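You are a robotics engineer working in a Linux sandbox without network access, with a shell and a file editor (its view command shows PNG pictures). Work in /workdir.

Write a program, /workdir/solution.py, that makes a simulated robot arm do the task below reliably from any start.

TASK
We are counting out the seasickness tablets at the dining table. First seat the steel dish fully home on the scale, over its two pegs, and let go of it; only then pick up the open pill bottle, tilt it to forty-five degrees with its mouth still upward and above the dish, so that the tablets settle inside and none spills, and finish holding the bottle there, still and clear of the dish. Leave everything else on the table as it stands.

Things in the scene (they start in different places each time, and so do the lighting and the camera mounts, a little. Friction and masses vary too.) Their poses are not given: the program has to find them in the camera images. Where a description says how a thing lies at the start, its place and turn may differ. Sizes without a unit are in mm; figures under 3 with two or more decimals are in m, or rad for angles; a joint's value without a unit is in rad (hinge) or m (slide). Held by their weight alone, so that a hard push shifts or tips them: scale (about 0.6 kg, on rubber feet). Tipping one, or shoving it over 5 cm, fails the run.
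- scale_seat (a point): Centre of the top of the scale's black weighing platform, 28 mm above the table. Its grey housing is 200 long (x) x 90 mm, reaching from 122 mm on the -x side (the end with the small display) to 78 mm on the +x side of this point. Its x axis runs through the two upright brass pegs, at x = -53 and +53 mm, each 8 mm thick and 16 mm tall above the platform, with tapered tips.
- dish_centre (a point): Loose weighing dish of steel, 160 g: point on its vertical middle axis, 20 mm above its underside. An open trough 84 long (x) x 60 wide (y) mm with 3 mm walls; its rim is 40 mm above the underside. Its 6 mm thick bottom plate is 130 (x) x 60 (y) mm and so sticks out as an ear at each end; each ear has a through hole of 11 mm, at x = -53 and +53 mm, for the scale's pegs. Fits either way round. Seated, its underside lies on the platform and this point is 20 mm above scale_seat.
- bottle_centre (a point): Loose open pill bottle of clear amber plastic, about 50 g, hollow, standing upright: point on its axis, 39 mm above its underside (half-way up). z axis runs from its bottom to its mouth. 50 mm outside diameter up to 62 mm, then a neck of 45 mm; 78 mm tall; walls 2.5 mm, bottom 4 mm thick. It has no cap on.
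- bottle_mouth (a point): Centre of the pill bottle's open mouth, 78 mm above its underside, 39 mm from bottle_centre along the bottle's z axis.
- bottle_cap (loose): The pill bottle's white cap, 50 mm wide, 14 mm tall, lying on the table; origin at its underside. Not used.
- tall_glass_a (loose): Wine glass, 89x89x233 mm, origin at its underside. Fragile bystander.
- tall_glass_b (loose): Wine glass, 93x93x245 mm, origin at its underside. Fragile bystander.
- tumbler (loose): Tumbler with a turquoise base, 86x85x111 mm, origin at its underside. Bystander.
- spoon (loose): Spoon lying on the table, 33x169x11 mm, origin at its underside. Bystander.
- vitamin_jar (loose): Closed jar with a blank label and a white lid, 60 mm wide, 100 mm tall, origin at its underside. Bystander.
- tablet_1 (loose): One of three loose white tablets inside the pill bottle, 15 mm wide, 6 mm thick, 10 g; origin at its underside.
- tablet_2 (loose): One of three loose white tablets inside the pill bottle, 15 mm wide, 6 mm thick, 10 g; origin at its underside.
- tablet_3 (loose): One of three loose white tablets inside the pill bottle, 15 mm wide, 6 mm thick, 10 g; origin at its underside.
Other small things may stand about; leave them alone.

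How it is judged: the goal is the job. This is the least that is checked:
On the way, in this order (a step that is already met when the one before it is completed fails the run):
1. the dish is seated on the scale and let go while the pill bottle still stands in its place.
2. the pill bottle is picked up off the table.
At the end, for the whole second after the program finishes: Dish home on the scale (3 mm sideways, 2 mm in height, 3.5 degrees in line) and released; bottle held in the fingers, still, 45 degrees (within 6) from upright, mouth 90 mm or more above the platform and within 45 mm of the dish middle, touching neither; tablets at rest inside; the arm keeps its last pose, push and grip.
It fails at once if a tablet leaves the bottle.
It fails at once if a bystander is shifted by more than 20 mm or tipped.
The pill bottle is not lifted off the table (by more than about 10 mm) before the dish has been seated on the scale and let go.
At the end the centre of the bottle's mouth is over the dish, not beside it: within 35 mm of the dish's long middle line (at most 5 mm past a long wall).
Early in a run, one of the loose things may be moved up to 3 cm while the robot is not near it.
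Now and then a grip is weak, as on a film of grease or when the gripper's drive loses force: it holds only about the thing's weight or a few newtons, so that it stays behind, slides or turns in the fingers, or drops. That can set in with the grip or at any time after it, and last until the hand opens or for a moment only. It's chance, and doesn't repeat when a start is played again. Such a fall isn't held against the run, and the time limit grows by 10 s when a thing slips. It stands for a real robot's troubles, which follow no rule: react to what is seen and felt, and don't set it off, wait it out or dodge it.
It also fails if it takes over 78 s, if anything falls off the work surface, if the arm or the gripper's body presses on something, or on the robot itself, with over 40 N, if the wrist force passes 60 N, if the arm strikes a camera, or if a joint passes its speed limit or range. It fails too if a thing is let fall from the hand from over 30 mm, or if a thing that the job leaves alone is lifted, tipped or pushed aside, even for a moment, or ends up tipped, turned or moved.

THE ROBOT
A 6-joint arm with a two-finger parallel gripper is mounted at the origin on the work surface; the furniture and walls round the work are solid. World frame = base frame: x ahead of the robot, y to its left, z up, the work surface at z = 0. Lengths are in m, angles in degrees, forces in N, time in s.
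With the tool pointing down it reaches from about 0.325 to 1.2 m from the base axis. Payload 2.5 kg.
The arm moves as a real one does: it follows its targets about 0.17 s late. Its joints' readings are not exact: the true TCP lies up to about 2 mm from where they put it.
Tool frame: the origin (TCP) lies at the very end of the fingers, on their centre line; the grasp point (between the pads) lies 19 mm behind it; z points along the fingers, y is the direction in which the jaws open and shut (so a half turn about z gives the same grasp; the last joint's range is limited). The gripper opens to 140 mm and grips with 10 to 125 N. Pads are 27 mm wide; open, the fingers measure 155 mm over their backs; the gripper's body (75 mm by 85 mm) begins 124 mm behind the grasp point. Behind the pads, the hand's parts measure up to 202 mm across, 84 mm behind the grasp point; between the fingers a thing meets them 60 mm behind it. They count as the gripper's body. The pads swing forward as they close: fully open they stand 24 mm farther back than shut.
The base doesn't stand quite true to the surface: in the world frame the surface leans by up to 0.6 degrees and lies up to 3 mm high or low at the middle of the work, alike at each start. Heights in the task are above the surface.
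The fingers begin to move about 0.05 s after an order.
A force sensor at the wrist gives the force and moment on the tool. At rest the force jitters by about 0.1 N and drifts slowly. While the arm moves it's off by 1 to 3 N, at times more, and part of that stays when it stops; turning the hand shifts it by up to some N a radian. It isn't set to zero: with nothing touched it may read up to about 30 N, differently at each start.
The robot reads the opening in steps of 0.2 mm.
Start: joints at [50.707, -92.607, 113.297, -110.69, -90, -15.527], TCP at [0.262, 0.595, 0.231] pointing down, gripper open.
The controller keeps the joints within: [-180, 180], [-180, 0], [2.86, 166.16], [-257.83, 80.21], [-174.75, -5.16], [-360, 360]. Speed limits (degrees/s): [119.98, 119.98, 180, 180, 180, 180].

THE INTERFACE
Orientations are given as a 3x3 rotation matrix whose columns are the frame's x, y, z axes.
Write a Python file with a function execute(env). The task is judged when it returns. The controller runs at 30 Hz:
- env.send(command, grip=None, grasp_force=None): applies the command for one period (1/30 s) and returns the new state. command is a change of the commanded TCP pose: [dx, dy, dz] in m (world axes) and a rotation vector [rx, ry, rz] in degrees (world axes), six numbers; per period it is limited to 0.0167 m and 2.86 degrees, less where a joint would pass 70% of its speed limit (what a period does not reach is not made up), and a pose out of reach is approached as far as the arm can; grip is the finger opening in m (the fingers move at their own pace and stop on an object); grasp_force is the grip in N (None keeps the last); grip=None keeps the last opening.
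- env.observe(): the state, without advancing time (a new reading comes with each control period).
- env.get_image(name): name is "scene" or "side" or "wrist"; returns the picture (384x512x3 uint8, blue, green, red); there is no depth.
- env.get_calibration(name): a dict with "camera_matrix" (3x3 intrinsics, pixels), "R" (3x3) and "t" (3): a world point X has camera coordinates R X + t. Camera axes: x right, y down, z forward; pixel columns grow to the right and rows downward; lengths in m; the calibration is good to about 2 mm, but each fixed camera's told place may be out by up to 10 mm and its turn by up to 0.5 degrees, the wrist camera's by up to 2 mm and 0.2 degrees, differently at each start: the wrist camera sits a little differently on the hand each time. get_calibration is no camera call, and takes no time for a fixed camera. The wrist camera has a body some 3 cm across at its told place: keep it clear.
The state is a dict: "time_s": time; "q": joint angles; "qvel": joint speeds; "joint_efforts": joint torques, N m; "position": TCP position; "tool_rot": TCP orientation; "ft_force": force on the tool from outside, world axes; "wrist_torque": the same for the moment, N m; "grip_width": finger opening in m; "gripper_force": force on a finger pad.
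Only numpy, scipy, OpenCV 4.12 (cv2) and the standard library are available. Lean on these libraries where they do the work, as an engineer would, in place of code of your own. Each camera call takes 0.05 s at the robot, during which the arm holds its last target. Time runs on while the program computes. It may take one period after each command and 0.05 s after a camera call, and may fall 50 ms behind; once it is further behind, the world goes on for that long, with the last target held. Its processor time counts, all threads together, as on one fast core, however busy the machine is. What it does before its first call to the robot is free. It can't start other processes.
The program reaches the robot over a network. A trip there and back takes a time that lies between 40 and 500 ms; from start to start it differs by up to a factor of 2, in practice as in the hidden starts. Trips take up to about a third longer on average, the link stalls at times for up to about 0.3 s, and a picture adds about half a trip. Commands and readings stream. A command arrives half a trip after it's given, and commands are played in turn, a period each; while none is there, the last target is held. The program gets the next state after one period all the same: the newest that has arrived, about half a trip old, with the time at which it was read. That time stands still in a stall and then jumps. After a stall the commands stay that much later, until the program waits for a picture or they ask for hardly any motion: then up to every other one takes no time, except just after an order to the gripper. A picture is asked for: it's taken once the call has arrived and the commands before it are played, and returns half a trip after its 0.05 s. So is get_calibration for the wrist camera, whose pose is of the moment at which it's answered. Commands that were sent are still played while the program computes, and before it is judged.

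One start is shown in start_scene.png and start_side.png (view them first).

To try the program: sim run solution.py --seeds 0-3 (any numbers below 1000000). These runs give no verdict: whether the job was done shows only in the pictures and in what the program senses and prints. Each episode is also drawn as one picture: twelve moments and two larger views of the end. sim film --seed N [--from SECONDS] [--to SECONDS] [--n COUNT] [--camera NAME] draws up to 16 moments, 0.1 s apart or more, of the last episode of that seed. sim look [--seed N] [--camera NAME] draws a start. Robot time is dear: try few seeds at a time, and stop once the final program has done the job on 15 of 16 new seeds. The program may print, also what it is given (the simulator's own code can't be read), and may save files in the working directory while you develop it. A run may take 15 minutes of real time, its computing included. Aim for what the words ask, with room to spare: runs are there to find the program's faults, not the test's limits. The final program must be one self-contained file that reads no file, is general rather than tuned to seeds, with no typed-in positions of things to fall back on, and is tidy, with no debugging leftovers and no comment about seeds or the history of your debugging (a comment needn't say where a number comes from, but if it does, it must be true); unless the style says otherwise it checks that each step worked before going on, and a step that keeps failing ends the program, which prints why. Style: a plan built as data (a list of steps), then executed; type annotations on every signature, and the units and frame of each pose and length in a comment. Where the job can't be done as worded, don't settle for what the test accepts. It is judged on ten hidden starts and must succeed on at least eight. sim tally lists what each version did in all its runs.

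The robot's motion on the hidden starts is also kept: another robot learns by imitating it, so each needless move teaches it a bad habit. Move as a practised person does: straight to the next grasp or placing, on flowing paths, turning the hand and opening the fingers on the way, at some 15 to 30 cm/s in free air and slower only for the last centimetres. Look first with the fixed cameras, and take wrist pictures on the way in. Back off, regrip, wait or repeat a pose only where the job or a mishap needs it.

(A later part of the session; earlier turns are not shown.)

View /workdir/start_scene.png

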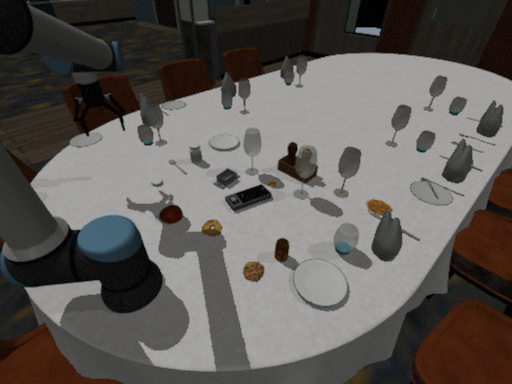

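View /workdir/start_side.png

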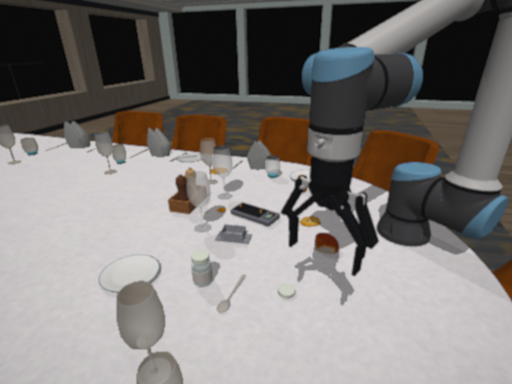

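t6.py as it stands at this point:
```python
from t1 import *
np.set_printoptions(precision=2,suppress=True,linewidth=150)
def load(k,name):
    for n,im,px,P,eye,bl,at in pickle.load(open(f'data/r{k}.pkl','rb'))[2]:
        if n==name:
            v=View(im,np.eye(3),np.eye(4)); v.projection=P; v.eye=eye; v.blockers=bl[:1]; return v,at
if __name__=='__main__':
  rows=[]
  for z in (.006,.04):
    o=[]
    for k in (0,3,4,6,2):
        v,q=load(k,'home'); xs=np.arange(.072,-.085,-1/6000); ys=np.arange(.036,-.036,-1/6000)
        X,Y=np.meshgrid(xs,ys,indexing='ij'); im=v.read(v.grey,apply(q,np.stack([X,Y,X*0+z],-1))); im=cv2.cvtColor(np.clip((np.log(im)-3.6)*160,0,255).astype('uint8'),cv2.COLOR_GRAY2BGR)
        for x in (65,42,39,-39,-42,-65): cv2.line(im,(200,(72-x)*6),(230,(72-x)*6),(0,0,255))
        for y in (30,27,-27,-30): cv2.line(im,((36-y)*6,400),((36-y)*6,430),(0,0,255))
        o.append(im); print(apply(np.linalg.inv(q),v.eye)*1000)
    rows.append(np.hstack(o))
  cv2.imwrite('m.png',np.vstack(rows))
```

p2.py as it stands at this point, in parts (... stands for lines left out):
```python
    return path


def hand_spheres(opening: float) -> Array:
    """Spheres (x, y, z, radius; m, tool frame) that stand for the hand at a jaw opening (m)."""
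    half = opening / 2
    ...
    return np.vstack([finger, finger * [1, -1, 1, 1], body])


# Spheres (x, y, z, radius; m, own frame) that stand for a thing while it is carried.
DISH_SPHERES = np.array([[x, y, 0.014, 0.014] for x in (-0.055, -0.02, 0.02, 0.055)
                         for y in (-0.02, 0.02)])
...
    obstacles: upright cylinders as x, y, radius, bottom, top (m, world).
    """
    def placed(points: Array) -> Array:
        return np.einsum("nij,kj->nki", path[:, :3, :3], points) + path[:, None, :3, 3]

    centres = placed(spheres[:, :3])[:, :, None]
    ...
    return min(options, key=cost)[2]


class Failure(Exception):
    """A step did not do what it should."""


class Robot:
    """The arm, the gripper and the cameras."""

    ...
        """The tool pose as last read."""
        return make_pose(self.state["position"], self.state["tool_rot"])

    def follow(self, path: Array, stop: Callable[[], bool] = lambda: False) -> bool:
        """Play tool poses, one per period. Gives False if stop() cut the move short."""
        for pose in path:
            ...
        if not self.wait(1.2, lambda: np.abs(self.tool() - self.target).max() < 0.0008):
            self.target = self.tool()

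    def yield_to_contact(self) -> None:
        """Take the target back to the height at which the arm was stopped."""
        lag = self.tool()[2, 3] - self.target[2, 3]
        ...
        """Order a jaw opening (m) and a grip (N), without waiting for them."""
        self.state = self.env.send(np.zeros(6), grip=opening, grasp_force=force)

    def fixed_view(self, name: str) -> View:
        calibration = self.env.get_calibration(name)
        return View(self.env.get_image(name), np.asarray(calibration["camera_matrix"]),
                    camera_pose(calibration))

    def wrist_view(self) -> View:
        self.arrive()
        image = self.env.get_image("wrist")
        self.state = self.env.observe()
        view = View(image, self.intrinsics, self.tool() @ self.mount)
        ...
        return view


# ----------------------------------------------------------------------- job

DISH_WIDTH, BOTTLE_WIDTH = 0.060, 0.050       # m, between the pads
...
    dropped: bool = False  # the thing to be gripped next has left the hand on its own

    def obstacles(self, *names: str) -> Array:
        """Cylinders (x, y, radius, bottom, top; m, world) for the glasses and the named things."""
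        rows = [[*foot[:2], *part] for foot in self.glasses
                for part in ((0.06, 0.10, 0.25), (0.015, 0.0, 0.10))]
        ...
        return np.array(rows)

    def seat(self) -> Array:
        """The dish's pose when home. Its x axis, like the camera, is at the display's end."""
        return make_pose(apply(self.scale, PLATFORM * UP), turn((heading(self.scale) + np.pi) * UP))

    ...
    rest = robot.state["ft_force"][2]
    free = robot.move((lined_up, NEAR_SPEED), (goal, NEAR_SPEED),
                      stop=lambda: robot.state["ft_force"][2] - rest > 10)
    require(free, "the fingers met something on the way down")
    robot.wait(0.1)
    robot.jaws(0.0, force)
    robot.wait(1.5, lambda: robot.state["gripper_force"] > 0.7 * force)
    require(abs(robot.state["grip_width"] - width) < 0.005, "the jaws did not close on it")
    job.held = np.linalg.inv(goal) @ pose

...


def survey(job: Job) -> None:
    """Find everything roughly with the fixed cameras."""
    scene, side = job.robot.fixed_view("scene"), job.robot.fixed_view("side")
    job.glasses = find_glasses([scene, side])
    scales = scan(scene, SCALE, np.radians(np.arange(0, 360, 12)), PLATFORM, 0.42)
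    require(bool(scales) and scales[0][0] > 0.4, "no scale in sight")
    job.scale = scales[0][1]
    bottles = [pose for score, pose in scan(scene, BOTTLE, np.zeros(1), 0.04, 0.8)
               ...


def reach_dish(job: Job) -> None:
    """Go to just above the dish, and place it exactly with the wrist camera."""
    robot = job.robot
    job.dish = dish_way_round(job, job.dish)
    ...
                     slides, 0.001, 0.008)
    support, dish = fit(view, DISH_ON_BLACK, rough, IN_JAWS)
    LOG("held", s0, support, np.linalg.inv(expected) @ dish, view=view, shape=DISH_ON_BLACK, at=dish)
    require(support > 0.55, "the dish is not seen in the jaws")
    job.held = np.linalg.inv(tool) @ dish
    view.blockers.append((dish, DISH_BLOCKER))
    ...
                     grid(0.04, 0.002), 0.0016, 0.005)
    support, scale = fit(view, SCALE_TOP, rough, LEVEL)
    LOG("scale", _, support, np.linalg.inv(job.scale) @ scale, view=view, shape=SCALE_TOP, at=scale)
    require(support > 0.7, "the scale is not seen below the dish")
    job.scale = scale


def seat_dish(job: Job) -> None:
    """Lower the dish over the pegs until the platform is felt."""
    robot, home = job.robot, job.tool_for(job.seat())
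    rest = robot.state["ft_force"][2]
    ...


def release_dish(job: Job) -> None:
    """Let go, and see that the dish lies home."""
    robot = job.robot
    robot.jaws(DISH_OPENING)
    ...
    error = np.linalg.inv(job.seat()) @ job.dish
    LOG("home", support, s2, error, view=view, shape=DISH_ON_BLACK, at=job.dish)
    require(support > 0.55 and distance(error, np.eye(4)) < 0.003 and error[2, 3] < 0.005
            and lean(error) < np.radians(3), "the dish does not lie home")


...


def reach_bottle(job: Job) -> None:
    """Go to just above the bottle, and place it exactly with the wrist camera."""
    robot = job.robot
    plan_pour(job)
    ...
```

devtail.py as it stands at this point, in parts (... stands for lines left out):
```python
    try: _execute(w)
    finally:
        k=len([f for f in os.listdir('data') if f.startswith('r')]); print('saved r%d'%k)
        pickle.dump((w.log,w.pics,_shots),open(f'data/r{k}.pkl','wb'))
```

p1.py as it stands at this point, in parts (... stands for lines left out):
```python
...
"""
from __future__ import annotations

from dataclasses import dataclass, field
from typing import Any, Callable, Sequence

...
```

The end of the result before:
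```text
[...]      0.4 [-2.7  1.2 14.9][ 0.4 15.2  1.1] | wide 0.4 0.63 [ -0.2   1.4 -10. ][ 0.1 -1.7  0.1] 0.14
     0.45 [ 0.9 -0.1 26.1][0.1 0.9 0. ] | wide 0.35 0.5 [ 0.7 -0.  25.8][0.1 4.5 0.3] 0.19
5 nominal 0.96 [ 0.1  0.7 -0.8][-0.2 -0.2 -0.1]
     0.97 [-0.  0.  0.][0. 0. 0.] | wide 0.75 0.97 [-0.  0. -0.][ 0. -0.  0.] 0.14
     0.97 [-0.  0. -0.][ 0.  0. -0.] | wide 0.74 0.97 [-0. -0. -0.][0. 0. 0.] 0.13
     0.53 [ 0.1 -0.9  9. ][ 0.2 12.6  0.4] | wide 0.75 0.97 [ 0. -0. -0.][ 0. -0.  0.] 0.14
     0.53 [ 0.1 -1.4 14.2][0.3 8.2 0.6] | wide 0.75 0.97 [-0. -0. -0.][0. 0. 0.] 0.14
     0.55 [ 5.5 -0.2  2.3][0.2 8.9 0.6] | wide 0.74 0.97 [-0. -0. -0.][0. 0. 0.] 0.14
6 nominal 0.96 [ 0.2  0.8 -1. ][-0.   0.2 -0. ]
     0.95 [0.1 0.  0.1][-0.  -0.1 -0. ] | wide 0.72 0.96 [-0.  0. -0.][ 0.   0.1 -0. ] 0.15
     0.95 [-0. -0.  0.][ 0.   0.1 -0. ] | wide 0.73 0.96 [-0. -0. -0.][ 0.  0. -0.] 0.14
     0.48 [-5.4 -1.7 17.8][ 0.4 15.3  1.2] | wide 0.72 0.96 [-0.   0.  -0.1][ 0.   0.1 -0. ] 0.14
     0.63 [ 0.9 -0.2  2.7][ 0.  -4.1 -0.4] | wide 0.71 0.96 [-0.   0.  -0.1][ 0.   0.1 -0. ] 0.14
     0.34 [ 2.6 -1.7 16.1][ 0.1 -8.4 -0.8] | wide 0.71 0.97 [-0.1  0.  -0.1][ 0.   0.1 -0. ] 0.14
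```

```bash
cd /workdir; cat > t8.py <<'E'
from t6 import *
IN=(0.003, 0.002, 0.003, 0.005, 0.03, 0.01)
def fmt(e): return f"{(e[:3,3]*1000).round(1)}{Rotation.from_matrix(e[:3,:3]).as_euler('xyz',degrees=True).round(1)}"
for k in (0,1,2,3,5,6,4):
    v,_=load(k,'held'); tool=v.blockers[0][0]; v.blockers=[(tool,finger_boxes(.059))]
    nom=tool@np.linalg.inv(make_pose(.011*UP,pointing_down(0)))
    g=match(v,DISH_ANYWHERE,[raised(nom,z) for z in (-.003,0,.003)],grid(.004,.0005),.001,.004)
    s,q=best_fit(v,DISH_ANYWHERE,g[:1],IN); print(k,round(g[0][0],2),round(s,2),fmt(np.linalg.inv(nom)@q))
big=cv2.resize(v.colour.astype('uint8'),None,fx=4,fy=4,interpolation=cv2.INTER_CUBIC); draw(big,v,DISH_ANYWHERE,q,(0,255,0),4,.002); cv2.imwrite('m.png',big[300:1400,700:1500])
E
python3 t8.py
```

View /workdir/m.png

```text
0 0.6 0.88 [ 0.3  0.8 -0.9][0.  0.4 0. ]
1 0.73 0.94 [-0.3  1.2 -1.6][-0.1  0.2  0. ]
2 0.75 0.99 [-0.3  0.7 -1.6][-0.2  0.2 -0.1]
3 0.55 0.92 [ 0.1  1.3 -1.5][-0.1  0.7  0. ]
5 0.79 0.96 [ 0.1  0.7 -0.8][-0.2 -0.2 -0.1]
6 0.76 0.96 [ 0.2  0.8 -1. ][-0.   0.2 -0. ]
4 0.7 0.99 [ 0.1  2.7 -1.1][-0.1  0.3 -0. ]
```

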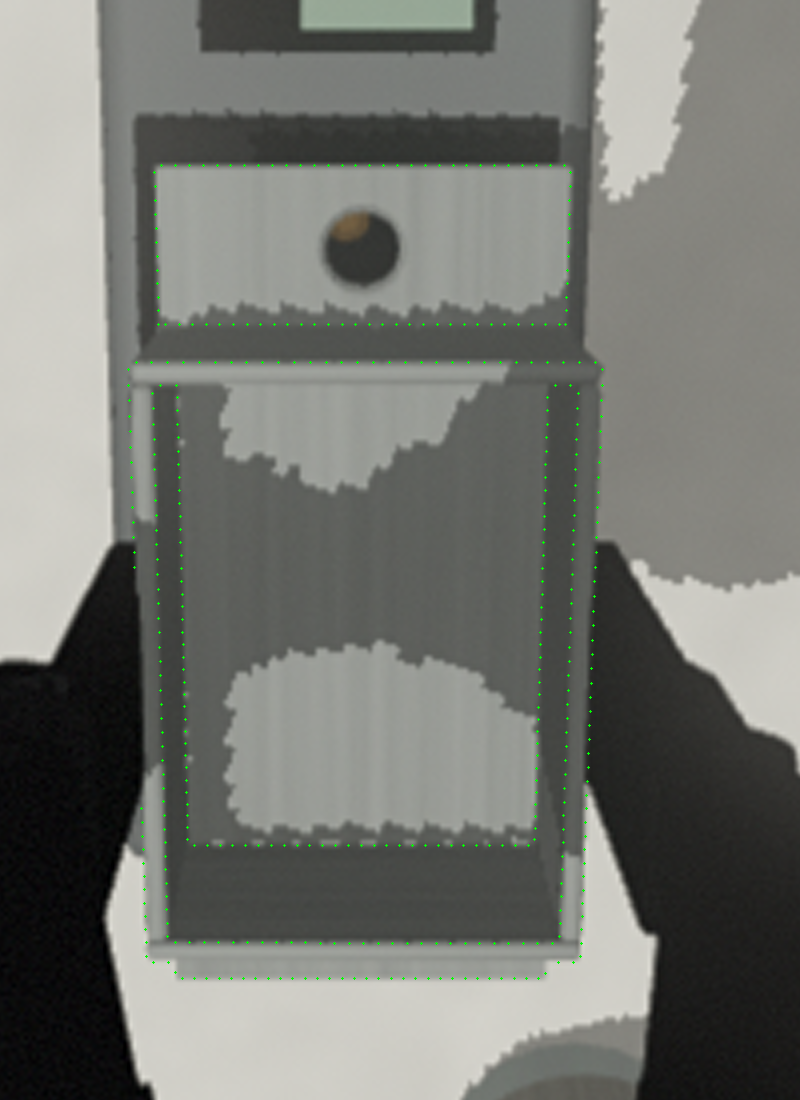

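```bash
cd /workdir; python3 - <<'E'
s=open('p2.py').read()
a=s.index("# ----------------------------------------------------------------------- job")
m=s[:a]
def rep(a,b):
    global m
    assert a in m,a
    m=m.replace(a,b)
i=m.index("def hand_spheres"); j=m.index("# Spheres (x, y, z, radius; m, own frame)")
m=m[:i]+m[j:]
rep('''    def follow(''','''    def spheres(self, opening: float) -> Array:
        """Spheres (x, y, z, radius; m, tool frame) that stand for the hand at an opening (m)."""
        half = opening / 2
        finger = np.array([[0, half + 0.004, -0.016, 0.015], [0, half + 0.008, -0.055, 0.02],
                           [0, half / 2 + 0.04, -0.10, 0.026], [0, 0.03, -0.145, 0.04]])
        body = [[0, 0, -0.19, 0.048], [0, 0, -0.25, 0.05], [0, 0, -0.32, 0.065]]
        return np.vstack([finger, finger * [1, -1, 1, 1], body, [*self.mount[:3, 3], 0.025]])

    def follow(''')
i=m.index("    def yield_to_contact"); j=m.index("    def jaws(")
m=m[:i]+'''    def press_down(self, *legs: Leg, force: float) -> bool:
        """Follow the legs until the hand is pushed up by force (N). Gives whether it was."""
        rest = self.state["ft_force"][2]
        if self.move(*legs, stop=lambda: self.state["ft_force"][2] - rest > force):
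            return False
        lag = self.tool()[2, 3] - self.target[2, 3]
        self.move((raised(self.target, lag), TRAVEL_SPEED), blend=0.1)
        return True

'''+m[j:]
rep('''class Failure(Exception):
    """A step did not do what it should."""


''','')
rep('''    def fixed_view(self, name: str) -> View:
''','''    def fixed_view(self, name: str) -> View:
        """A picture from a fixed camera."""
''')
rep('''    def wrist_view(self) -> View:
''','''    def wrist_view(self) -> View:
        """A picture from the wrist camera, taken once the arm is at its target."""
''')
open('p2.py','w').write(m)
E
cat > p3.py <<'E'
# ----------------------------------------------------------------------- job

OPENING = 0.088       # m, between the pads on the way to a grip
GRIP = 25.0           # N
DISH_HOLD, BOTTLE_HOLD = 0.011, 0.021  # m, TCP above the thing's underside
DISH_LOOK, BOTTLE_LOOK = 0.06, 0.09    # m back from the grasp pose, for the wrist picture
PLATFORM = 0.028      # m, above the table
PEG_TOP = 0.044       # m, above the table
HOVER = 0.05          # m, the dish's underside above the platform, for the wrist picture
CARRY = 0.08          # m, a carried thing's underside above the table
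CENTRE, MOUTH = 0.039 * UP, 0.078 * UP  # m, bottle frame
MOUTH_HEIGHT = 0.14   # m, above the platform at the end
TILT = np.radians(45)
X, Y = np.eye(3)[:2]  # axes of whichever frame they are used in

# Slack for fit(): along x, y, z (m) and about them (rad), in the thing's own frame.
LEVEL = (0.003, 0.003, 0.003, 0.005, 0.005, 0.05)
STANDING = (0.003, 0.003, 0.001, 0.002, 0.002, 0.001)
LYING = (0.001, 0.003, 0.003, 0.05, 0.005, 0.001)
IN_JAWS = (0.003, 0.002, 0.003, 0.005, 0.03, 0.01)
ANY_WAY = (0.004, 0.004, 0.006, 0.06, 0.06, 0.05)
CLEAR, CREDIBLE = 0.8, 0.62  # share of edges found: no need to look further; good enough


class Failure(Exception):
    """A step did not do what it should."""


def require(condition: bool, complaint: str) -> None:
    if not condition:
        raise Failure(complaint)


@dataclass
class Thing:
    """Something to be picked up."""
    width: float    # m, between the pads
    spheres: Array  # x, y, z, radius (m, own frame) that stand for it while it is carried
    pose: Array = field(default_factory=lambda: np.eye(4))  # world, where it last rested
    held: Array = field(default_factory=lambda: np.eye(4))  # its pose in the tool frame
    misses: list[Array] = field(default_factory=list)       # poses where it was not after all


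@dataclass
class Job:
    """What is known so far, in the world frame."""
    robot: Robot
    dish: Thing = field(default_factory=lambda: Thing(0.060, DISH_SPHERES))
    bottle: Thing = field(default_factory=lambda: Thing(0.050, BOTTLE_SPHERES))
    scale: Array = field(default_factory=lambda: np.eye(4))  # pose
    glasses: list[Array] = field(default_factory=list)       # their feet, m
    view: View | None = None  # the wrist picture taken above the pegs
    seated: bool = False      # the dish has been seen lying home, out of the jaws

    def obstacles(self, *names: str) -> Array:
        """Cylinders (x, y, radius, bottom, top; m, world) for the glasses and the named things."""
        rows = [[*foot[:2], *part] for foot in self.glasses
                for part in ((0.06, 0.10, 0.25), (0.015, 0.0, 0.10))]
        if "scale" in names:
            rows += [[*apply(self.scale, x * X)[:2], 0.055, 0.0, 0.04] for x in (-0.08, -0.02, 0.04)]
        if "dish" in names:
            rows.append([*self.dish.pose[:2, 3], 0.052, 0.0, self.dish.pose[2, 3] + 0.04])
        if "bottle" in names:
            rows.append([*self.bottle.pose[:2, 3], 0.04, 0.0, 0.08])
        return np.array(rows)

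    def seat(self) -> Array:
        """The dish's pose when home. Its x axis, like the camera, is at the display's end."""
        return make_pose(apply(self.scale, PLATFORM * UP), turn((heading(self.scale) + np.pi) * UP))


# ------------------------------------------------------- handling either thing

def tool_for(thing: Thing, pose: Array) -> Array:
    """The tool pose that puts the held thing at a pose."""
    return pose @ np.linalg.inv(thing.held)


def backed_off(tool: Array, length: float) -> Array:
    """The tool pose drawn back along the fingers by length (m)."""
    return tool @ make_pose(-length * UP)


def in_jaws(robot: Robot, thing: Thing) -> bool:
    return bool(abs(robot.state["grip_width"] - thing.width) < 0.006)


def grips_firmly(robot: Robot) -> bool:
    return bool(robot.state["gripper_force"] > 0.5 * GRIP)


def open_jaws(robot: Robot, thing: Thing) -> None:
    robot.jaws(OPENING)
    require(robot.wait(1.5, lambda: robot.state["grip_width"] > thing.width + 0.012),
            "the jaws do not open")


def close_on(robot: Robot, thing: Thing, goal: Array) -> None:
    """Come down along the fingers to the tool pose goal, and grip."""
    lined_up = backed_off(goal, 0.85 * (robot.target[2, 3] - goal[2, 3]))
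    if robot.press_down((lined_up, NEAR_SPEED), (goal, NEAR_SPEED), force=10.0):
        robot.move((lined_up, NEAR_SPEED))
        raise Failure("the fingers met something on the way down")
    robot.wait(0.13)
    robot.jaws(0.0, GRIP)
    thing.held = np.linalg.inv(goal) @ thing.pose
    robot.wait(1.0, lambda: in_jaws(robot, thing) and grips_firmly(robot))
    require(in_jaws(robot, thing), "the jaws did not close on it")
    require(grips_firmly(robot), "the grip is weak")


def carry(robot: Robot, thing: Thing, goal: Array, obstacles: Array, heed_grip: bool = True) -> None:
    """Lift the held thing and bring it to the pose goal. Stops if it leaves the jaws or,
    with heed_grip, if the grip weakens while it can still be set straight down again."""
    start = robot.target
    load = np.c_[apply(thing.held, thing.spheres[:, :3]), thing.spheres[:, 3]]
    rise = max(0.0, CARRY - (start @ thing.held)[2, 3])
    path = route(start, tool_for(thing, goal), rise, 0.0,
                 np.vstack([robot.spheres(thing.width), load]), obstacles)

    def trouble() -> bool:
        lifting = heed_grip and distance(robot.target, thing.pose) < 0.03
        return not in_jaws(robot, thing) or (lifting and not grips_firmly(robot))

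    require(robot.follow(path, trouble), "the grip gave way")


def start_over(job: Job, thing: Thing, obstacles: Array) -> None:
    """Free the hand: set the thing down where it came from or, if it has left the jaws,
    note where it will have come down."""
    robot = job.robot
    if in_jaws(robot, thing):
        down = tool_for(thing, thing.pose)
        if distance(robot.target, down) > 0.04:
            with suppress(Failure):
                carry(robot, thing, raised(thing.pose, CARRY), obstacles, heed_grip=False)
        if in_jaws(robot, thing):
            above = raised(down, min(0.035, max(0.0, robot.target[2, 3] - down[2, 3])))
            robot.press_down((above, NEAR_SPEED), (down, 0.04), force=4.0)
    fallen = make_pose([*robot.tool()[:2, 3], 0.0], turn(heading(robot.tool()) * UP))
    if distance(fallen, thing.pose) > 0.03:
        on_scale = distance(fallen, job.scale) < 0.15
        thing.pose = raised(fallen, PEG_TOP if on_scale else 0.0)
    open_jaws(robot, thing)


def see_in_jaws(view: View, shape: Shape, expected: Array) -> Guess:
    """Fit a held thing near its expected pose or, failing that, slid and turned in the jaws."""
    near = match(view, shape, [raised(expected, z) for z in (-0.003, 0.0, 0.003)],
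                 grid(0.004, 0.0005), 0.001, 0.004)
    guess = best_fit(view, shape, near[:1], IN_JAWS)
    if guess[0] >= CLEAR:
        return guess
    slides = np.array([[x, y, z] for x in np.arange(-0.012, 0.0121, 0.001)
                       for y in np.arange(-0.003, 0.0031, 0.001)
                       for z in np.arange(-0.036, 0.013, 0.003)]) @ expected[:3, :3].T
    far = match(view, shape, spun(expected, np.radians(np.arange(-30, 31, 2)), Y), slides, 0.001, 0.008)
    slipped = best_fit(view, shape, far[:4], IN_JAWS)
    return slipped if slipped[0] > guess[0] + 0.05 else guess


# ------------------------------------------------------------ the first look

def spot_scale(job: Job, scene: View) -> None:
    guesses = scan(scene, SCALE, np.radians(np.arange(0, 360, 12)), PLATFORM, 0.42)
    require(bool(guesses) and guesses[0][0] > 0.35, "no scale in sight")
    job.scale = guesses[0][1]


def spot(thing: Thing, candidates: Sequence[Array], name: str) -> None:
    """Take the best of the candidate poses at which the thing has not been missed before."""
    fresh = [pose for pose in candidates if all(distance(pose, miss) > 0.03 for miss in thing.misses)]
    require(bool(fresh), f"no {name} in sight")
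    thing.pose = fresh[0]


def spot_bottle(job: Job, scene: View) -> None:
    guesses = scan(scene, BOTTLE, np.zeros(1), CENTRE[2], 0.8)
    spot(job.bottle, [pose for score, pose in guesses if score > 0.3 and is_amber(scene, pose)],
         "pill bottle")


def spot_dish(job: Job, scene: View) -> None:
    guesses = scan(scene, DISH, np.radians(np.arange(0, 180, 12)), 0.02, 0.85)
    housing = job.scale @ make_pose(-0.022 * X)
    spot(job.dish, [pose for score, pose in guesses if score > 0.25
                    and distance(pose, job.bottle.pose) > 0.05 and distance(pose, housing) > 0.08],
         "dish")


def survey(job: Job) -> None:
    """Find everything roughly with the fixed cameras."""
    scene, side = job.robot.fixed_view("scene"), job.robot.fixed_view("side")
    job.glasses = find_glasses([scene, side])
    spot_scale(job, scene)
    spot_bottle(job, scene)
    spot_dish(job, scene)


# ------------------------------------------------------------------ the dish

def dish_grasp(pose: Array) -> Array:
    """The tool pose that grips a dish at this pose across its long walls."""
    return pose @ make_pose(DISH_HOLD * UP, pointing_down(0.0))


def handier_way_round(job: Job, pose: Array) -> Array:
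    """The dish's pose or its half turn, whichever is easier to grip and then to seat."""
    def cost(option: Array) -> float:
        cramp = crowding(dish_grasp(option)[None], job.robot.spheres(OPENING), job.obstacles())
        return 50 * float(cramp[0]) - float(option[:3, 0] @ job.seat()[:3, 0])

    return min(spun(pose, np.array([0.0, np.pi])), key=cost)


def see_fallen_dish(view: View, near: Array) -> Guess:
    """Fit a dish that may lie any way round near a pose, on the table or askew on the scale."""
    poses = [pose for height in (0.0, 0.018, 0.036) for pose in
             spun(raised(near, height - near[2, 3]), np.radians(np.arange(-90, 90, 5)))]
    tilts = np.radians([-24, -16, -8, 0, 8, 16, 24])
    guesses = []
    for _, level in match(view, DISH_ANYWHERE, poses, grid(0.075, 0.003), 0.002, 0.014)[:3]:
        askew = [raised(pose, height) for rolled in spun(level, tilts, X)
                 for pose in spun(rolled, tilts[1:-1], Y) for height in (-0.008, 0.0, 0.008)]
        guesses += match(view, DISH_ANYWHERE, askew, grid(0.016, 0.002), 0.0015, 0.01)[:3]
    return best_fit(view, DISH_ANYWHERE, guesses, ANY_WAY)


def is_home(job: Job, pose: Array) -> bool:
    """Whether a dish at this pose lies on the platform with both pegs through its ears."""
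    error = np.linalg.inv(job.seat()) @ pose
    return bool(np.linalg.norm(error[:2, 3]) < 0.003 and abs(error[2, 3]) < 0.005
                and abs(error[1, 0]) < np.radians(3) and lean(error) < np.radians(3))


def reach_dish(job: Job) -> None:
    """Go to just above the dish, and place it exactly with the wrist camera."""
    robot, dish = job.robot, job.dish
    expected = handier_way_round(job, dish.pose)
    goal = backed_off(dish_grasp(expected), DISH_LOOK)
    climb = goal[2, 3] - robot.target[2, 3]
    robot.jaws(OPENING)
    robot.follow(route(robot.target, goal, max(0.0, climb), float(np.clip(-climb, 0.0, 0.045)),
                       robot.spheres(OPENING), job.obstacles("bottle", "scale")))
    view = robot.wrist_view()
    near = match(view, DISH, spun(expected, np.radians(np.arange(-18, 19, 3))),
                 grid(0.046, 0.002), 0.0016, 0.01)
    support, pose = best_fit(view, DISH, near[:1], LEVEL)
    if support < CLEAR:
        fallen = see_fallen_dish(view, expected)
        if fallen[0] > support + 0.05:
            support, pose = fallen[0], handier_way_round(job, fallen[1])
    require(support > CREDIBLE, "the dish is not seen there")
    dish.pose = pose
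    job.seated = is_home(job, pose)


def grip_dish(job: Job) -> None:
    close_on(job.robot, job.dish, dish_grasp(job.dish.pose))


def carry_dish(job: Job) -> None:
    carry(job.robot, job.dish, raised(job.seat(), HOVER), job.obstacles("bottle", "scale"))


def sight_dish(job: Job) -> None:
    """See how the dish sits in the jaws."""
    job.view = job.robot.wrist_view()
    tool = job.robot.tool()
    require(in_jaws(job.robot, job.dish), "the dish has left the jaws")
    support, pose = see_in_jaws(job.view, DISH_ANYWHERE, tool @ job.dish.held)
    require(support > CREDIBLE, "the dish is not seen in the jaws")
    job.dish.held = np.linalg.inv(tool) @ pose
    job.view.blockers.append((pose, DISH_BLOCKER))


def sight_scale(job: Job) -> None:
    """Place the scale in the same picture as the dish, so that the camera's errors cancel."""
    near = match(job.view, SCALE_END, spun(job.scale, np.radians(np.arange(-10, 11, 2))),
                 grid(0.05, 0.002), 0.0016, 0.005)
    support, pose = best_fit(job.view, SCALE_TOP, near[:1], LEVEL)
    require(support > CREDIBLE, "the scale is not seen below the dish")
    job.scale = pose


def see_dish_home(job: Job) -> bool:
    """Look at the dish and the scale together. Gives whether the dish is home."""
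    view = job.robot.wrist_view()
    support, pose = see_in_jaws(view, DISH_ANYWHERE, job.seat())
    view.blockers.append((pose, DISH_BLOCKER))
    scale = best_fit(view, SCALE_TOP, [(0.0, job.scale)], LEVEL)
    if scale[0] > CREDIBLE:
        job.scale = scale[1]
    return support > CREDIBLE and is_home(job, pose)


def seat_dish(job: Job) -> None:
    """Lower the dish over the pegs until the platform is felt."""
    robot, home = job.robot, tool_for(job.dish, job.seat())
    felt = robot.press_down((raised(home, 0.03), NEAR_SPEED), (raised(home, 0.02), 0.06),
                            (raised(home, 0.002), 0.03), (raised(home, -0.006), 0.006), force=3.0)
    height = robot.tool()[2, 3] - home[2, 3]
    require((felt and height < 0.004) or see_dish_home(job), "the dish did not go home")


def release_dish(job: Job) -> None:
    """Let go, and see that the dish lies home."""
    open_jaws(job.robot, job.dish)
    job.seated = see_dish_home(job)
    job.dish.pose = job.seat()
    require(job.seated, "the dish does not lie home")


def look_for_dish(job: Job) -> None:
    job.dish.misses.append(job.dish.pose)
    spot_dish(job, job.robot.fixed_view("scene"))


def look_for_scale(job: Job) -> None:
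    spot_scale(job, job.robot.fixed_view("scene"))


def give_up_dish(job: Job) -> None:
    start_over(job, job.dish, job.obstacles("bottle", "scale"))


# ---------------------------------------------------------------- the bottle

def stands(pose: Array) -> bool:
    return lean(pose) < TILT


def bottle_grasp(pose: Array, yaw: float) -> Array:
    """The tool pose that grips a bottle at this pose from above, with tool x at yaw (rad)
    or, if the bottle lies, along it and as near to yaw as can be."""
    if stands(pose):
        return make_pose(pose[:3, 3] + BOTTLE_HOLD * UP, pointing_down(yaw))
    axis = pose[:3, 2] * np.sign(pose[:2, 2] @ [np.cos(yaw), np.sin(yaw)])
    return make_pose(apply(pose, 0.8 * CENTRE) - 0.015 * UP,
                     pointing_down(float(np.arctan2(axis[1], axis[0]))))


def best_pour(job: Job, tool: Array, pose: Array) -> tuple[float, Array]:
    """Cost and pose of the easiest final pose for a bottle at pose, gripped by the tool pose.

    A standing bottle is leant across the jaws: it then rests on a pad, and its weight
    does not turn it in the grip.
    """
    if stands(pose):
        tips = [turn(side * TILT * tool[:3, 0]) for side in (-1, 1)]
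    else:
        tips = [turn((lean(pose) - TILT) * unit(np.cross(pose[:3, 2], UP)))]
    swings = np.radians(np.arange(-120, 121, 15))
    rotations = [turn(swing * UP) @ tip @ pose[:3, :3] for tip in tips for swing in swings]
    mouth = job.seat()[:3, 3] + MOUTH_HEIGHT * UP
    pours = np.array([make_pose(mouth - rotation @ MOUTH, rotation) for rotation in rotations])
    tools = pours @ np.linalg.inv(pose) @ tool
    travel = np.linalg.norm(tools[:, :3, :3] @ WRIST + tools[:, :3, 3] - apply(tool, WRIST), axis=1)
    cramp = crowding(tools, job.robot.spheres(job.bottle.width) + [0, 0, 0, 0.02], job.obstacles())
    costs = 0.35 * np.tile(np.abs(swings), len(tips)) + travel + 40 * cramp
    return float(costs.min()), pours[costs.argmin()]


def reach_bottle(job: Job) -> None:
    """Go to just above the bottle, and place it exactly with the wrist camera."""
    robot, bottle = job.robot, job.bottle
    expected = make_pose(bottle.pose[:3, 3])

    def cost(swing: float) -> float:
        tool = bottle_grasp(expected, heading(robot.target) + swing)
        cramp = crowding(tool[None], robot.spheres(OPENING) + [0, 0, 0, 0.015],
                         job.obstacles("scale", "dish"))
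        return 0.3 * abs(swing) + 40 * float(cramp[0]) + best_pour(job, tool, expected)[0]

    yaw = heading(robot.target) + min(np.radians(np.arange(-90, 91, 15)), key=cost)
    goal = backed_off(bottle_grasp(expected, yaw), BOTTLE_LOOK)
    robot.follow(route(robot.target, goal, max(0.0, goal[2, 3] - robot.target[2, 3]), 0.0,
                       robot.spheres(OPENING), job.obstacles()))
    view = robot.wrist_view()
    upright = make_pose([*expected[:2, 3], 0.0])
    support, pose = best_fit(view, BOTTLE, match(view, BOTTLE, [upright], grid(0.08, 0.002),
                                                 0.002, 0.004)[:1], STANDING)
    if support < CREDIBLE:
        on_side = make_pose(bottle.width / 2 * UP, turn(np.pi / 2 * Y)) @ make_pose(-CENTRE)
        lying = [level @ on_side for level in spun(upright, np.radians(np.arange(0, 360, 8)))]
        support, pose = best_fit(view, BOTTLE, match(view, BOTTLE, lying, grid(0.12, 0.003),
                                                     0.002, 0.006)[:6], LYING)
    require(support > CREDIBLE, "the bottle is not seen there")
    bottle.pose = pose


def grip_bottle(job: Job) -> None:
    close_on(job.robot, job.bottle, bottle_grasp(job.bottle.pose, heading(job.robot.target)))


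def tilt_bottle(job: Job) -> None:
    _, pour = best_pour(job, job.robot.target, job.bottle.pose)
    carry(job.robot, job.bottle, pour, job.obstacles("scale", "dish"))


def stirred(before: View, after: View, pose: Array) -> bool:
    """Whether anything moved, between two pictures, within the outline of a bottle at pose."""
    outline = after.pixels(apply(pose, BOTTLE.parts[0])).astype(np.int32)
    inside = cv2.fillConvexPoly(np.zeros(after.grey.shape, np.uint8), cv2.convexHull(outline), 1)
    change = cv2.GaussianBlur(np.log(after.grey / before.grey), (0, 0), 1.2)[inside > 0]
    return bool(np.count_nonzero(np.abs(change - np.median(change)) > 0.06) > 10)


def hold_bottle(job: Job) -> None:
    """See that the bottle is where it should be and that it and the tablets have come to rest.
    If it has shifted in the jaws, the hand makes up for that once."""
    robot, bottle = job.robot, job.bottle
    goal, corrected = robot.target @ bottle.held, False
    before = robot.wrist_view()
    for _ in range(12):
        robot.wait(0.35)
        view = robot.wrist_view()
        require(in_jaws(robot, bottle) and grips_firmly(robot), "the grip gave way")
        support, pose = see_in_jaws(view, BOTTLE, robot.tool() @ bottle.held)
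        require(support > CREDIBLE, "the bottle is not seen in the jaws")
        if (np.linalg.norm(apply(pose, MOUTH) - apply(goal, MOUTH)) > 0.009
                or abs(lean(pose) - TILT) > np.radians(2.5)):
            bottle.held = np.linalg.inv(robot.tool()) @ pose
            require(not corrected, "the bottle keeps slipping")
            robot.move((tool_for(bottle, goal), NEAR_SPEED))
            corrected = True
        elif not stirred(before, view, pose):
            return
        before = view
    raise Failure("the tablets do not come to rest")


def look_for_bottle(job: Job) -> None:
    job.bottle.misses.append(job.bottle.pose)
    spot_bottle(job, job.robot.fixed_view("scene"))


def give_up_bottle(job: Job) -> None:
    start_over(job, job.bottle, job.obstacles("scale", "dish"))


# ------------------------------------------------------------------ the plan

Action = Callable[[Job], None]


@dataclass(frozen=True)
class Step:
    act: Action                 # raises Failure if it did not work
    resume: Action              # after a failure, the plan goes on from this step ...
    mend: Action | None = None  # ... once this has been done
    for_dish: bool = False      # left out once the dish lies home


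PLAN = [
    Step(survey, resume=survey),
    Step(reach_dish, resume=reach_dish, mend=look_for_dish, for_dish=True),
    Step(grip_dish, resume=reach_dish, mend=give_up_dish, for_dish=True),
    Step(carry_dish, resume=reach_dish, mend=give_up_dish, for_dish=True),
    Step(sight_dish, resume=reach_dish, mend=give_up_dish, for_dish=True),
    Step(sight_scale, resume=carry_dish, mend=look_for_scale, for_dish=True),
    Step(seat_dish, resume=carry_dish, for_dish=True),
    Step(release_dish, resume=reach_dish, for_dish=True),
    Step(reach_bottle, resume=reach_bottle, mend=look_for_bottle),
    Step(grip_bottle, resume=reach_bottle, mend=give_up_bottle),
    Step(tilt_bottle, resume=reach_bottle, mend=give_up_bottle),
    Step(hold_bottle, resume=reach_bottle, mend=give_up_bottle),
]
TRIES = 4  # failures of one step that end the program


def run(plan: Sequence[Step], job: Job) -> None:
    """Carry out the plan. Raises Failure if a step keeps failing or cannot be mended."""
    order = [step.act for step in plan]
    failures = [0] * len(plan)
    index = 0
    while index < len(plan):
        step = plan[index]
        try:
            if not (step.for_dish and job.seated):
                step.act(job)
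            index += 1
        except Failure as failure:
            failures[index] += 1
            print(f"{job.robot.state['time_s']:.1f} s, {step.act.__name__}: {failure}")
            require(failures[index] < TRIES, f"{step.act.__name__} keeps failing: {failure}")
            if step.mend:
                step.mend(job)
            index = order.index(step.resume)


def execute(env: Any) -> None:
    try:
        run(PLAN, Job(Robot(env)))
        print("Done: the dish is home and the bottle is held tilted above it.")
    except Failure as failure:
        print(f"Stopped: {failure}.")
E
sed -i 's/^from dataclasses/from contextlib import suppress\nfrom dataclasses/' p1.py
cat > devtail.py <<'E'

import pickle, os, sys
FAULT=None
_execute=execute; _shots=[]; _bf=best_fit; _route=route; _st=stirred; _job=[None]; _w=[None]
def _f(x): return f"{(x[:3,3]*1000).round(1).tolist()} r{Rotation.from_matrix(x[:3,:3]).as_euler('xyz',degrees=True).round(1).tolist()}"
def best_fit(view,shape,g,slack):
    s,at=_bf(view,shape,g,slack); name=[k for k,v in globals().items() if v is shape][0]; who=sys._getframe(1).f_code.co_name
    if who=='see_in_jaws':
        print(' ',sys._getframe(2).f_code.co_name,name,f'{g[0][0]:.2f} {s:.2f} rel',_f(np.linalg.inv(sys._getframe(1).f_locals['expected'])@at))
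    else: print(' ',who,name,f'{g[0][0]:.2f} {s:.2f}',_f(at))
    _shots.append((who+name,view.colour.astype('uint8'),view.pixels(apply(at,view.edges(shape,at,.004).points)),view.projection,view.eye,list(view.blockers),at))
    return s,at
def route(start,goal,rise,drop,sph,obs):
    p=_route(start,goal,rise,drop,sph,obs); c=np.einsum("nij,kj->nki",p[:,:3,:3],sph[:,:3])+p[:,None,:3,3]
    d=min((np.hypot((np.linalg.norm(c[...,:2]-f[:2],axis=-1)-.046).clip(0),np.maximum(.11-c[...,2],c[...,2]-.245).clip(0))-sph[:,3]).min() for f in _job[0].glasses)
    cr=crowding(p,sph,obs).max()
    if d<.06 or cr>.005: print(f'  route glass gap {d*1000:.0f} crowd {cr*1000:.0f}')
    return p
def stirred(a,b,p):
    r=_st(a,b,p); o=b.pixels(apply(p,BOTTLE.parts[0])).astype(np.int32); m=cv2.fillConvexPoly(np.zeros(b.grey.shape,np.uint8),cv2.convexHull(o),1)
    c=cv2.GaussianBlur(np.log(b.grey/a.grey),(0,0),1.2)[m>0]; print('  stirred',r,np.sort(np.abs(c-np.median(c)))[-10].round(3),'lean',np.degrees(lean(p)).round(1)); return r
_run=run
def run(plan,job): _job[0]=job; _run(plan,job)
class W:
    def __init__(s,e): s.e=e; s.log=[]; s.pics=[]; s.mem={}
    def send(s,c,**k):
        if FAULT and s.log: k=FAULT(s,k) or k
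        r=s.e.send(c,**k); s.log.append((c,k,r)); return r
    def observe(s): return s.e.observe()
    def get_calibration(s,n): return s.e.get_calibration(n)
    def get_image(s,n):
        im=s.e.get_image(n); s.pics.append((n,im,s.e.get_calibration(n) if n!='wrist' else None,s.e.observe())); return im
def execute(env):
    w=W(env)
    try: _execute(w)
    finally:
        k=10
        while True:
            try: f=open(f'data/r{k}.pkl','xb'); break
            except FileExistsError: k+=1
        print('saved r%d'%k); pickle.dump((w.log,w.pics,_shots),f)
E
cat > build.sh <<'E'
cat p1.py p2.py p3.py > solution.py; cat solution.py devtail.py > dev.py
E
sh build.sh; sim run dev.py --seeds 7-13
```

```text
seed 7: ran (22.67 s, 1.5 s of it while the program computed)
  peaks (forces smoothed over 0.04 s; joint_speed as a share of its limit): {'wrist_N': 45.93, 'joint_speed': 0.48}
  printed:
      reach_dish DISH 0.59 0.96 [508.3, 248.8, -1.2] r[-0.1, 0.1, -157.6]
      sight_dish DISH_ANYWHERE 0.67 0.95 rel [0.1, 1.9, -0.7] r[-0.1, 0.3, 0.1]
      sight_scale SCALE_TOP 0.50 0.75 [601.0, -203.9, -0.2] r[0.0, 0.0, -12.7]
      see_dish_home DISH_ANYWHERE 0.46 0.67 rel [-0.6, 1.1, 5.1] r[-0.1, -1.4, 0.0]
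      see_dish_home DISH_ANYWHERE 0.67 0.95 rel [-0.3, 0.1, 15.0] r[-0.0, 0.2, -0.0]
      see_dish_home SCALE_TOP 0.00 0.49 [601.2, -203.4, -1.0] r[0.0, 0.0, -12.4]
    10.3 s, seat_dish: the dish did not go home
      route glass gap 68 crowd 52
      sight_dish DISH_ANYWHERE 0.68 0.93 rel [0.0, -0.0, 0.0] r[-0.1, -0.1, 0.0]
      sight_scale SCALE_TOP 0.84 0.99 [611.4, -205.4, 0.9] r[0.0, 0.0, -12.2]
      see_dish_home DISH_ANYWHERE 0.73 0.97 rel [-0.4, 0.3, -1.9] r[-0.1, 0.2, -0.0]
      see_dish_home SCALE_TOP 0.00 1.00 [610.8, -205.8, -0.4] r[0.0, 0.1, -12.4]
      route glass gap 44 crowd 0
      reach_bottle BOTTLE 0.85 0.83 [626.1, -14.9, -0.4] r[-0.0, -0.0, 0.0]
      route glass gap 44 crowd 0
      hold_bottle BOTTLE 0.81 0.82 rel [0.6, -1.8, -0.6] r[0.1, -1.2, -0.0]
      stirred False 0.038 lean 45.0
    Done: the dish is home and the bottle is held tilted above it.
    saved r12
seed 8: ran (22.33 s, 1.57 s of it while the program computed)
  peaks (forces smoothed over 0.04 s; joint_speed as a share of its limit): {'wrist_N': 40.63, 'joint_speed': 0.39}
  printed:
    0.1 s, survey: no pill bottle in sight
      reach_dish DISH 0.57 0.97 [395.9, -264.5, -1.5] r[-0.1, -0.1, 158.8]
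      sight_dish DISH_ANYWHERE 0.74 0.96 rel [0.3, 1.8, -1.0] r[-0.2, -0.0, -0.3]
      sight_scale SCALE_TOP 0.86 1.00 [515.7, -85.3, 0.1] r[0.0, 0.0, 13.3]
      see_dish_home DISH_ANYWHERE 0.79 0.93 rel [-0.8, 0.7, -1.6] r[-0.2, 0.0, -0.1]
      see_dish_home SCALE_TOP 0.00 0.98 [515.2, -85.3, -0.5] r[0.0, 0.1, 13.4]
      reach_bottle BOTTLE 0.85 0.85 [533.1, 176.9, -0.4] r[0.0, -0.0, -0.0]
      hold_bottle BOTTLE 0.82 0.79 rel [0.9, -1.8, -2.0] r[0.2, -0.5, -0.0]
      hold_bottle BOTTLE 0.83 0.83 rel [0.3, -2.0, 1.4] r[0.2, -1.8, -0.0]
      stirred False 0.042 lean 45.0
    Done: the dish is home and the bottle is held tilted above it.
    saved r13
seed 9: ran (18.7 s, 0.73 s of it while the program computed)
  peaks (forces smoothed over 0.04 s; joint_speed as a share of its limit): {'wrist_N': 14.07, 'joint_speed': 0.53}
  printed:
      reach_dish DISH 0.52 0.98 [514.5, 163.9, -1.0] r[-0.0, -0.0, -173.0]
      sight_dish DISH_ANYWHERE 0.70 0.93 rel [0.2, 0.4, -0.7] r[-0.1, -0.1, -0.0]
      sight_scale SCALE_TOP 0.81 0.99 [571.2, -213.7, -0.4] r[-0.0, 0.0, 13.0]
      see_dish_home DISH_ANYWHERE 0.74 0.98 rel [-0.3, 0.4, -1.0] r[-0.1, 0.1, 0.0]
      see_dish_home SCALE_TOP 0.00 1.00 [571.0, -213.9, -0.7] r[-0.0, 0.1, 12.8]
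      reach_bottle BOTTLE 0.77 0.95 [602.0, 8.3, -0.6] r[0.0, -0.0, -0.0]
      hold_bottle BOTTLE 0.77 0.89 rel [0.3, -0.6, -0.2] r[0.1, -0.9, -0.0]
      stirred False 0.02 lean 45.1
    Done: the dish is home and the bottle is held tilted above it.
    saved r10
seed 10: ran (19.27 s, 0.76 s of it while the program computed)
  peaks (forces smoothed over 0.04 s; joint_speed as a share of its limit): {'wrist_N': 13.67, 'joint_speed': 0.51}
  printed:
      reach_dish DISH 0.49 0.98 [614.9, 179.9, -2.8] r[-0.1, 0.0, -161.6]
      route glass gap 58 crowd 3
      sight_dish DISH_ANYWHERE 0.73 0.97 rel [0.4, 2.7, -0.2] r[-0.1, 0.1, -0.1]
      sight_scale SCALE_TOP 0.87 0.99 [455.2, -220.3, -1.8] r[-0.0, 0.0, -15.7]
      see_dish_home DISH_ANYWHERE 0.75 0.98 rel [-0.5, 0.3, -1.4] r[-0.1, 0.0, -0.0]
      see_dish_home SCALE_TOP 0.00 1.00 [454.9, -220.2, -2.8] r[-0.0, 0.2, -15.8]
      reach_bottle BOTTLE 0.84 0.78 [597.9, -88.5, -0.8] r[-0.0, -0.0, 0.0]
      hold_bottle BOTTLE 0.84 0.80 rel [0.3, -2.8, -2.2] r[-0.0, -0.8, -0.0]
      stirred False 0.034 lean 44.8
    Done: the dish is home and the bottle is held tilted above it.
    saved r11
seed 11: ran (20.74 s, 1.18 s of it while the program computed)
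  peaks (forces smoothed over 0.04 s; joint_speed as a share of its limit): {'wrist_N': 10.63, 'joint_speed': 0.33}
  printed:
      reach_dish DISH 0.49 0.93 [547.0, -351.9, -2.3] r[-0.1, -0.0, 133.5]
      sight_dish DISH_ANYWHERE 0.72 0.98 rel [-0.1, 0.4, -1.1] r[-0.2, 0.1, -0.1]
      sight_scale SCALE_TOP 0.88 0.99 [551.1, -3.3, -0.6] r[0.0, 0.0, -21.9]
      see_dish_home DISH_ANYWHERE 0.76 0.99 rel [-0.3, 0.1, -1.6] r[-0.2, -0.2, 0.0]
      see_dish_home SCALE_TOP 0.00 0.99 [550.8, -3.3, -1.9] r[-0.0, 0.2, -21.6]
      reach_bottle BOTTLE 0.85 0.77 [421.8, 207.8, -1.0] r[-0.0, -0.0, 0.0]
      hold_bottle BOTTLE 0.83 0.92 rel [0.9, -0.6, 0.7] r[0.1, -1.8, -0.0]
      stirred False 0.042 lean 44.7
    Done: the dish is home and the bottle is held tilted above it.
    saved r15
seed 12: ran (18.5 s, 1.18 s of it while the program computed)
  peaks (forces smoothed over 0.04 s; joint_speed as a share of its limit): {'wrist_N': 10.36, 'joint_speed': 0.53}
  printed:
      reach_dish DISH 0.49 0.97 [437.0, 208.7, -1.0] r[-0.1, -0.1, 164.8]
      route glass gap 54 crowd 0
      sight_dish DISH_ANYWHERE 0.76 0.99 rel [0.5, 1.5, -0.2] r[-0.1, -0.2, -0.2]
      sight_scale SCALE_TOP 0.85 1.00 [669.0, -112.3, 0.9] r[0.0, 0.0, -14.6]
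      see_dish_home DISH_ANYWHERE 0.82 0.97 rel [-0.4, 0.1, -0.9] r[-0.1, 0.0, -0.0]
      see_dish_home SCALE_TOP 0.00 1.00 [668.4, -112.0, 0.9] r[0.0, 0.1, -14.6]
      route glass gap 48 crowd 0
      reach_bottle BOTTLE 0.85 0.85 [601.9, 63.0, -0.5] r[-0.0, -0.0, 0.0]
      route glass gap 55 crowd 0
      hold_bottle BOTTLE 0.83 0.78 rel [-0.1, -1.5, -0.3] r[0.0, -0.8, 0.0]
      hold_bottle BOTTLE 0.84 0.92 rel [-0.9, -1.2, 4.8] r[-0.1, -2.6, -0.0]
      stirred False 0.05 lean 44.5
    Done: the dish is home and the bottle is held tilted above it.
    saved r14
seed 13: ran (18.95 s, 0.96 s of it while the program computed)
  peaks (forces smoothed over 0.04 s; joint_speed as a share of its limit): {'wrist_N': 11.61, 'joint_speed': 0.41}
  printed:
      reach_dish DISH 0.38 0.93 [465.7, 132.8, -1.5] r[-0.1, -0.1, 131.2]
      sight_dish DISH_ANYWHERE 0.62 0.96 rel [0.3, 0.1, -0.1] r[-0.2, -0.2, -0.0]
      sight_scale SCALE_TOP 0.78 0.97 [570.9, -124.9, -0.2] r[0.0, 0.0, -10.6]
      see_dish_home DISH_ANYWHERE 0.65 0.96 rel [-0.2, 0.1, -0.3] r[-0.2, -0.2, 0.1]
      see_dish_home SCALE_TOP 0.00 1.00 [570.4, -125.3, 0.1] r[0.0, 0.1, -10.8]
      route glass gap -2 crowd 37
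      reach_bottle BOTTLE 0.84 0.97 [679.3, 112.2, -0.3] r[0.0, -0.0, -0.0]
      route glass gap -2 crowd 36
      hold_bottle BOTTLE 0.81 0.97 rel [0.0, -0.2, -0.4] r[0.2, -0.7, 0.0]
      stirred False 0.013 lean 45.0
    Done: the dish is home and the bottle is held tilted above it.
    saved r16
seed 7 drawn, picture: /workdir/pics/film_31_7.png
seed 8 drawn, picture: /workdir/pics/film_31_8.png
seed 9 drawn, picture: /workdir/pics/film_31_9.png
seed 10 drawn, picture: /workdir/pics/film_31_10.png
seed 11 drawn, picture: /workdir/pics/film_31_11.png
seed 12 drawn, picture: /workdir/pics/film_31_12.png
seed 13 drawn, picture: /workdir/pics/film_31_13.png
7 run
```

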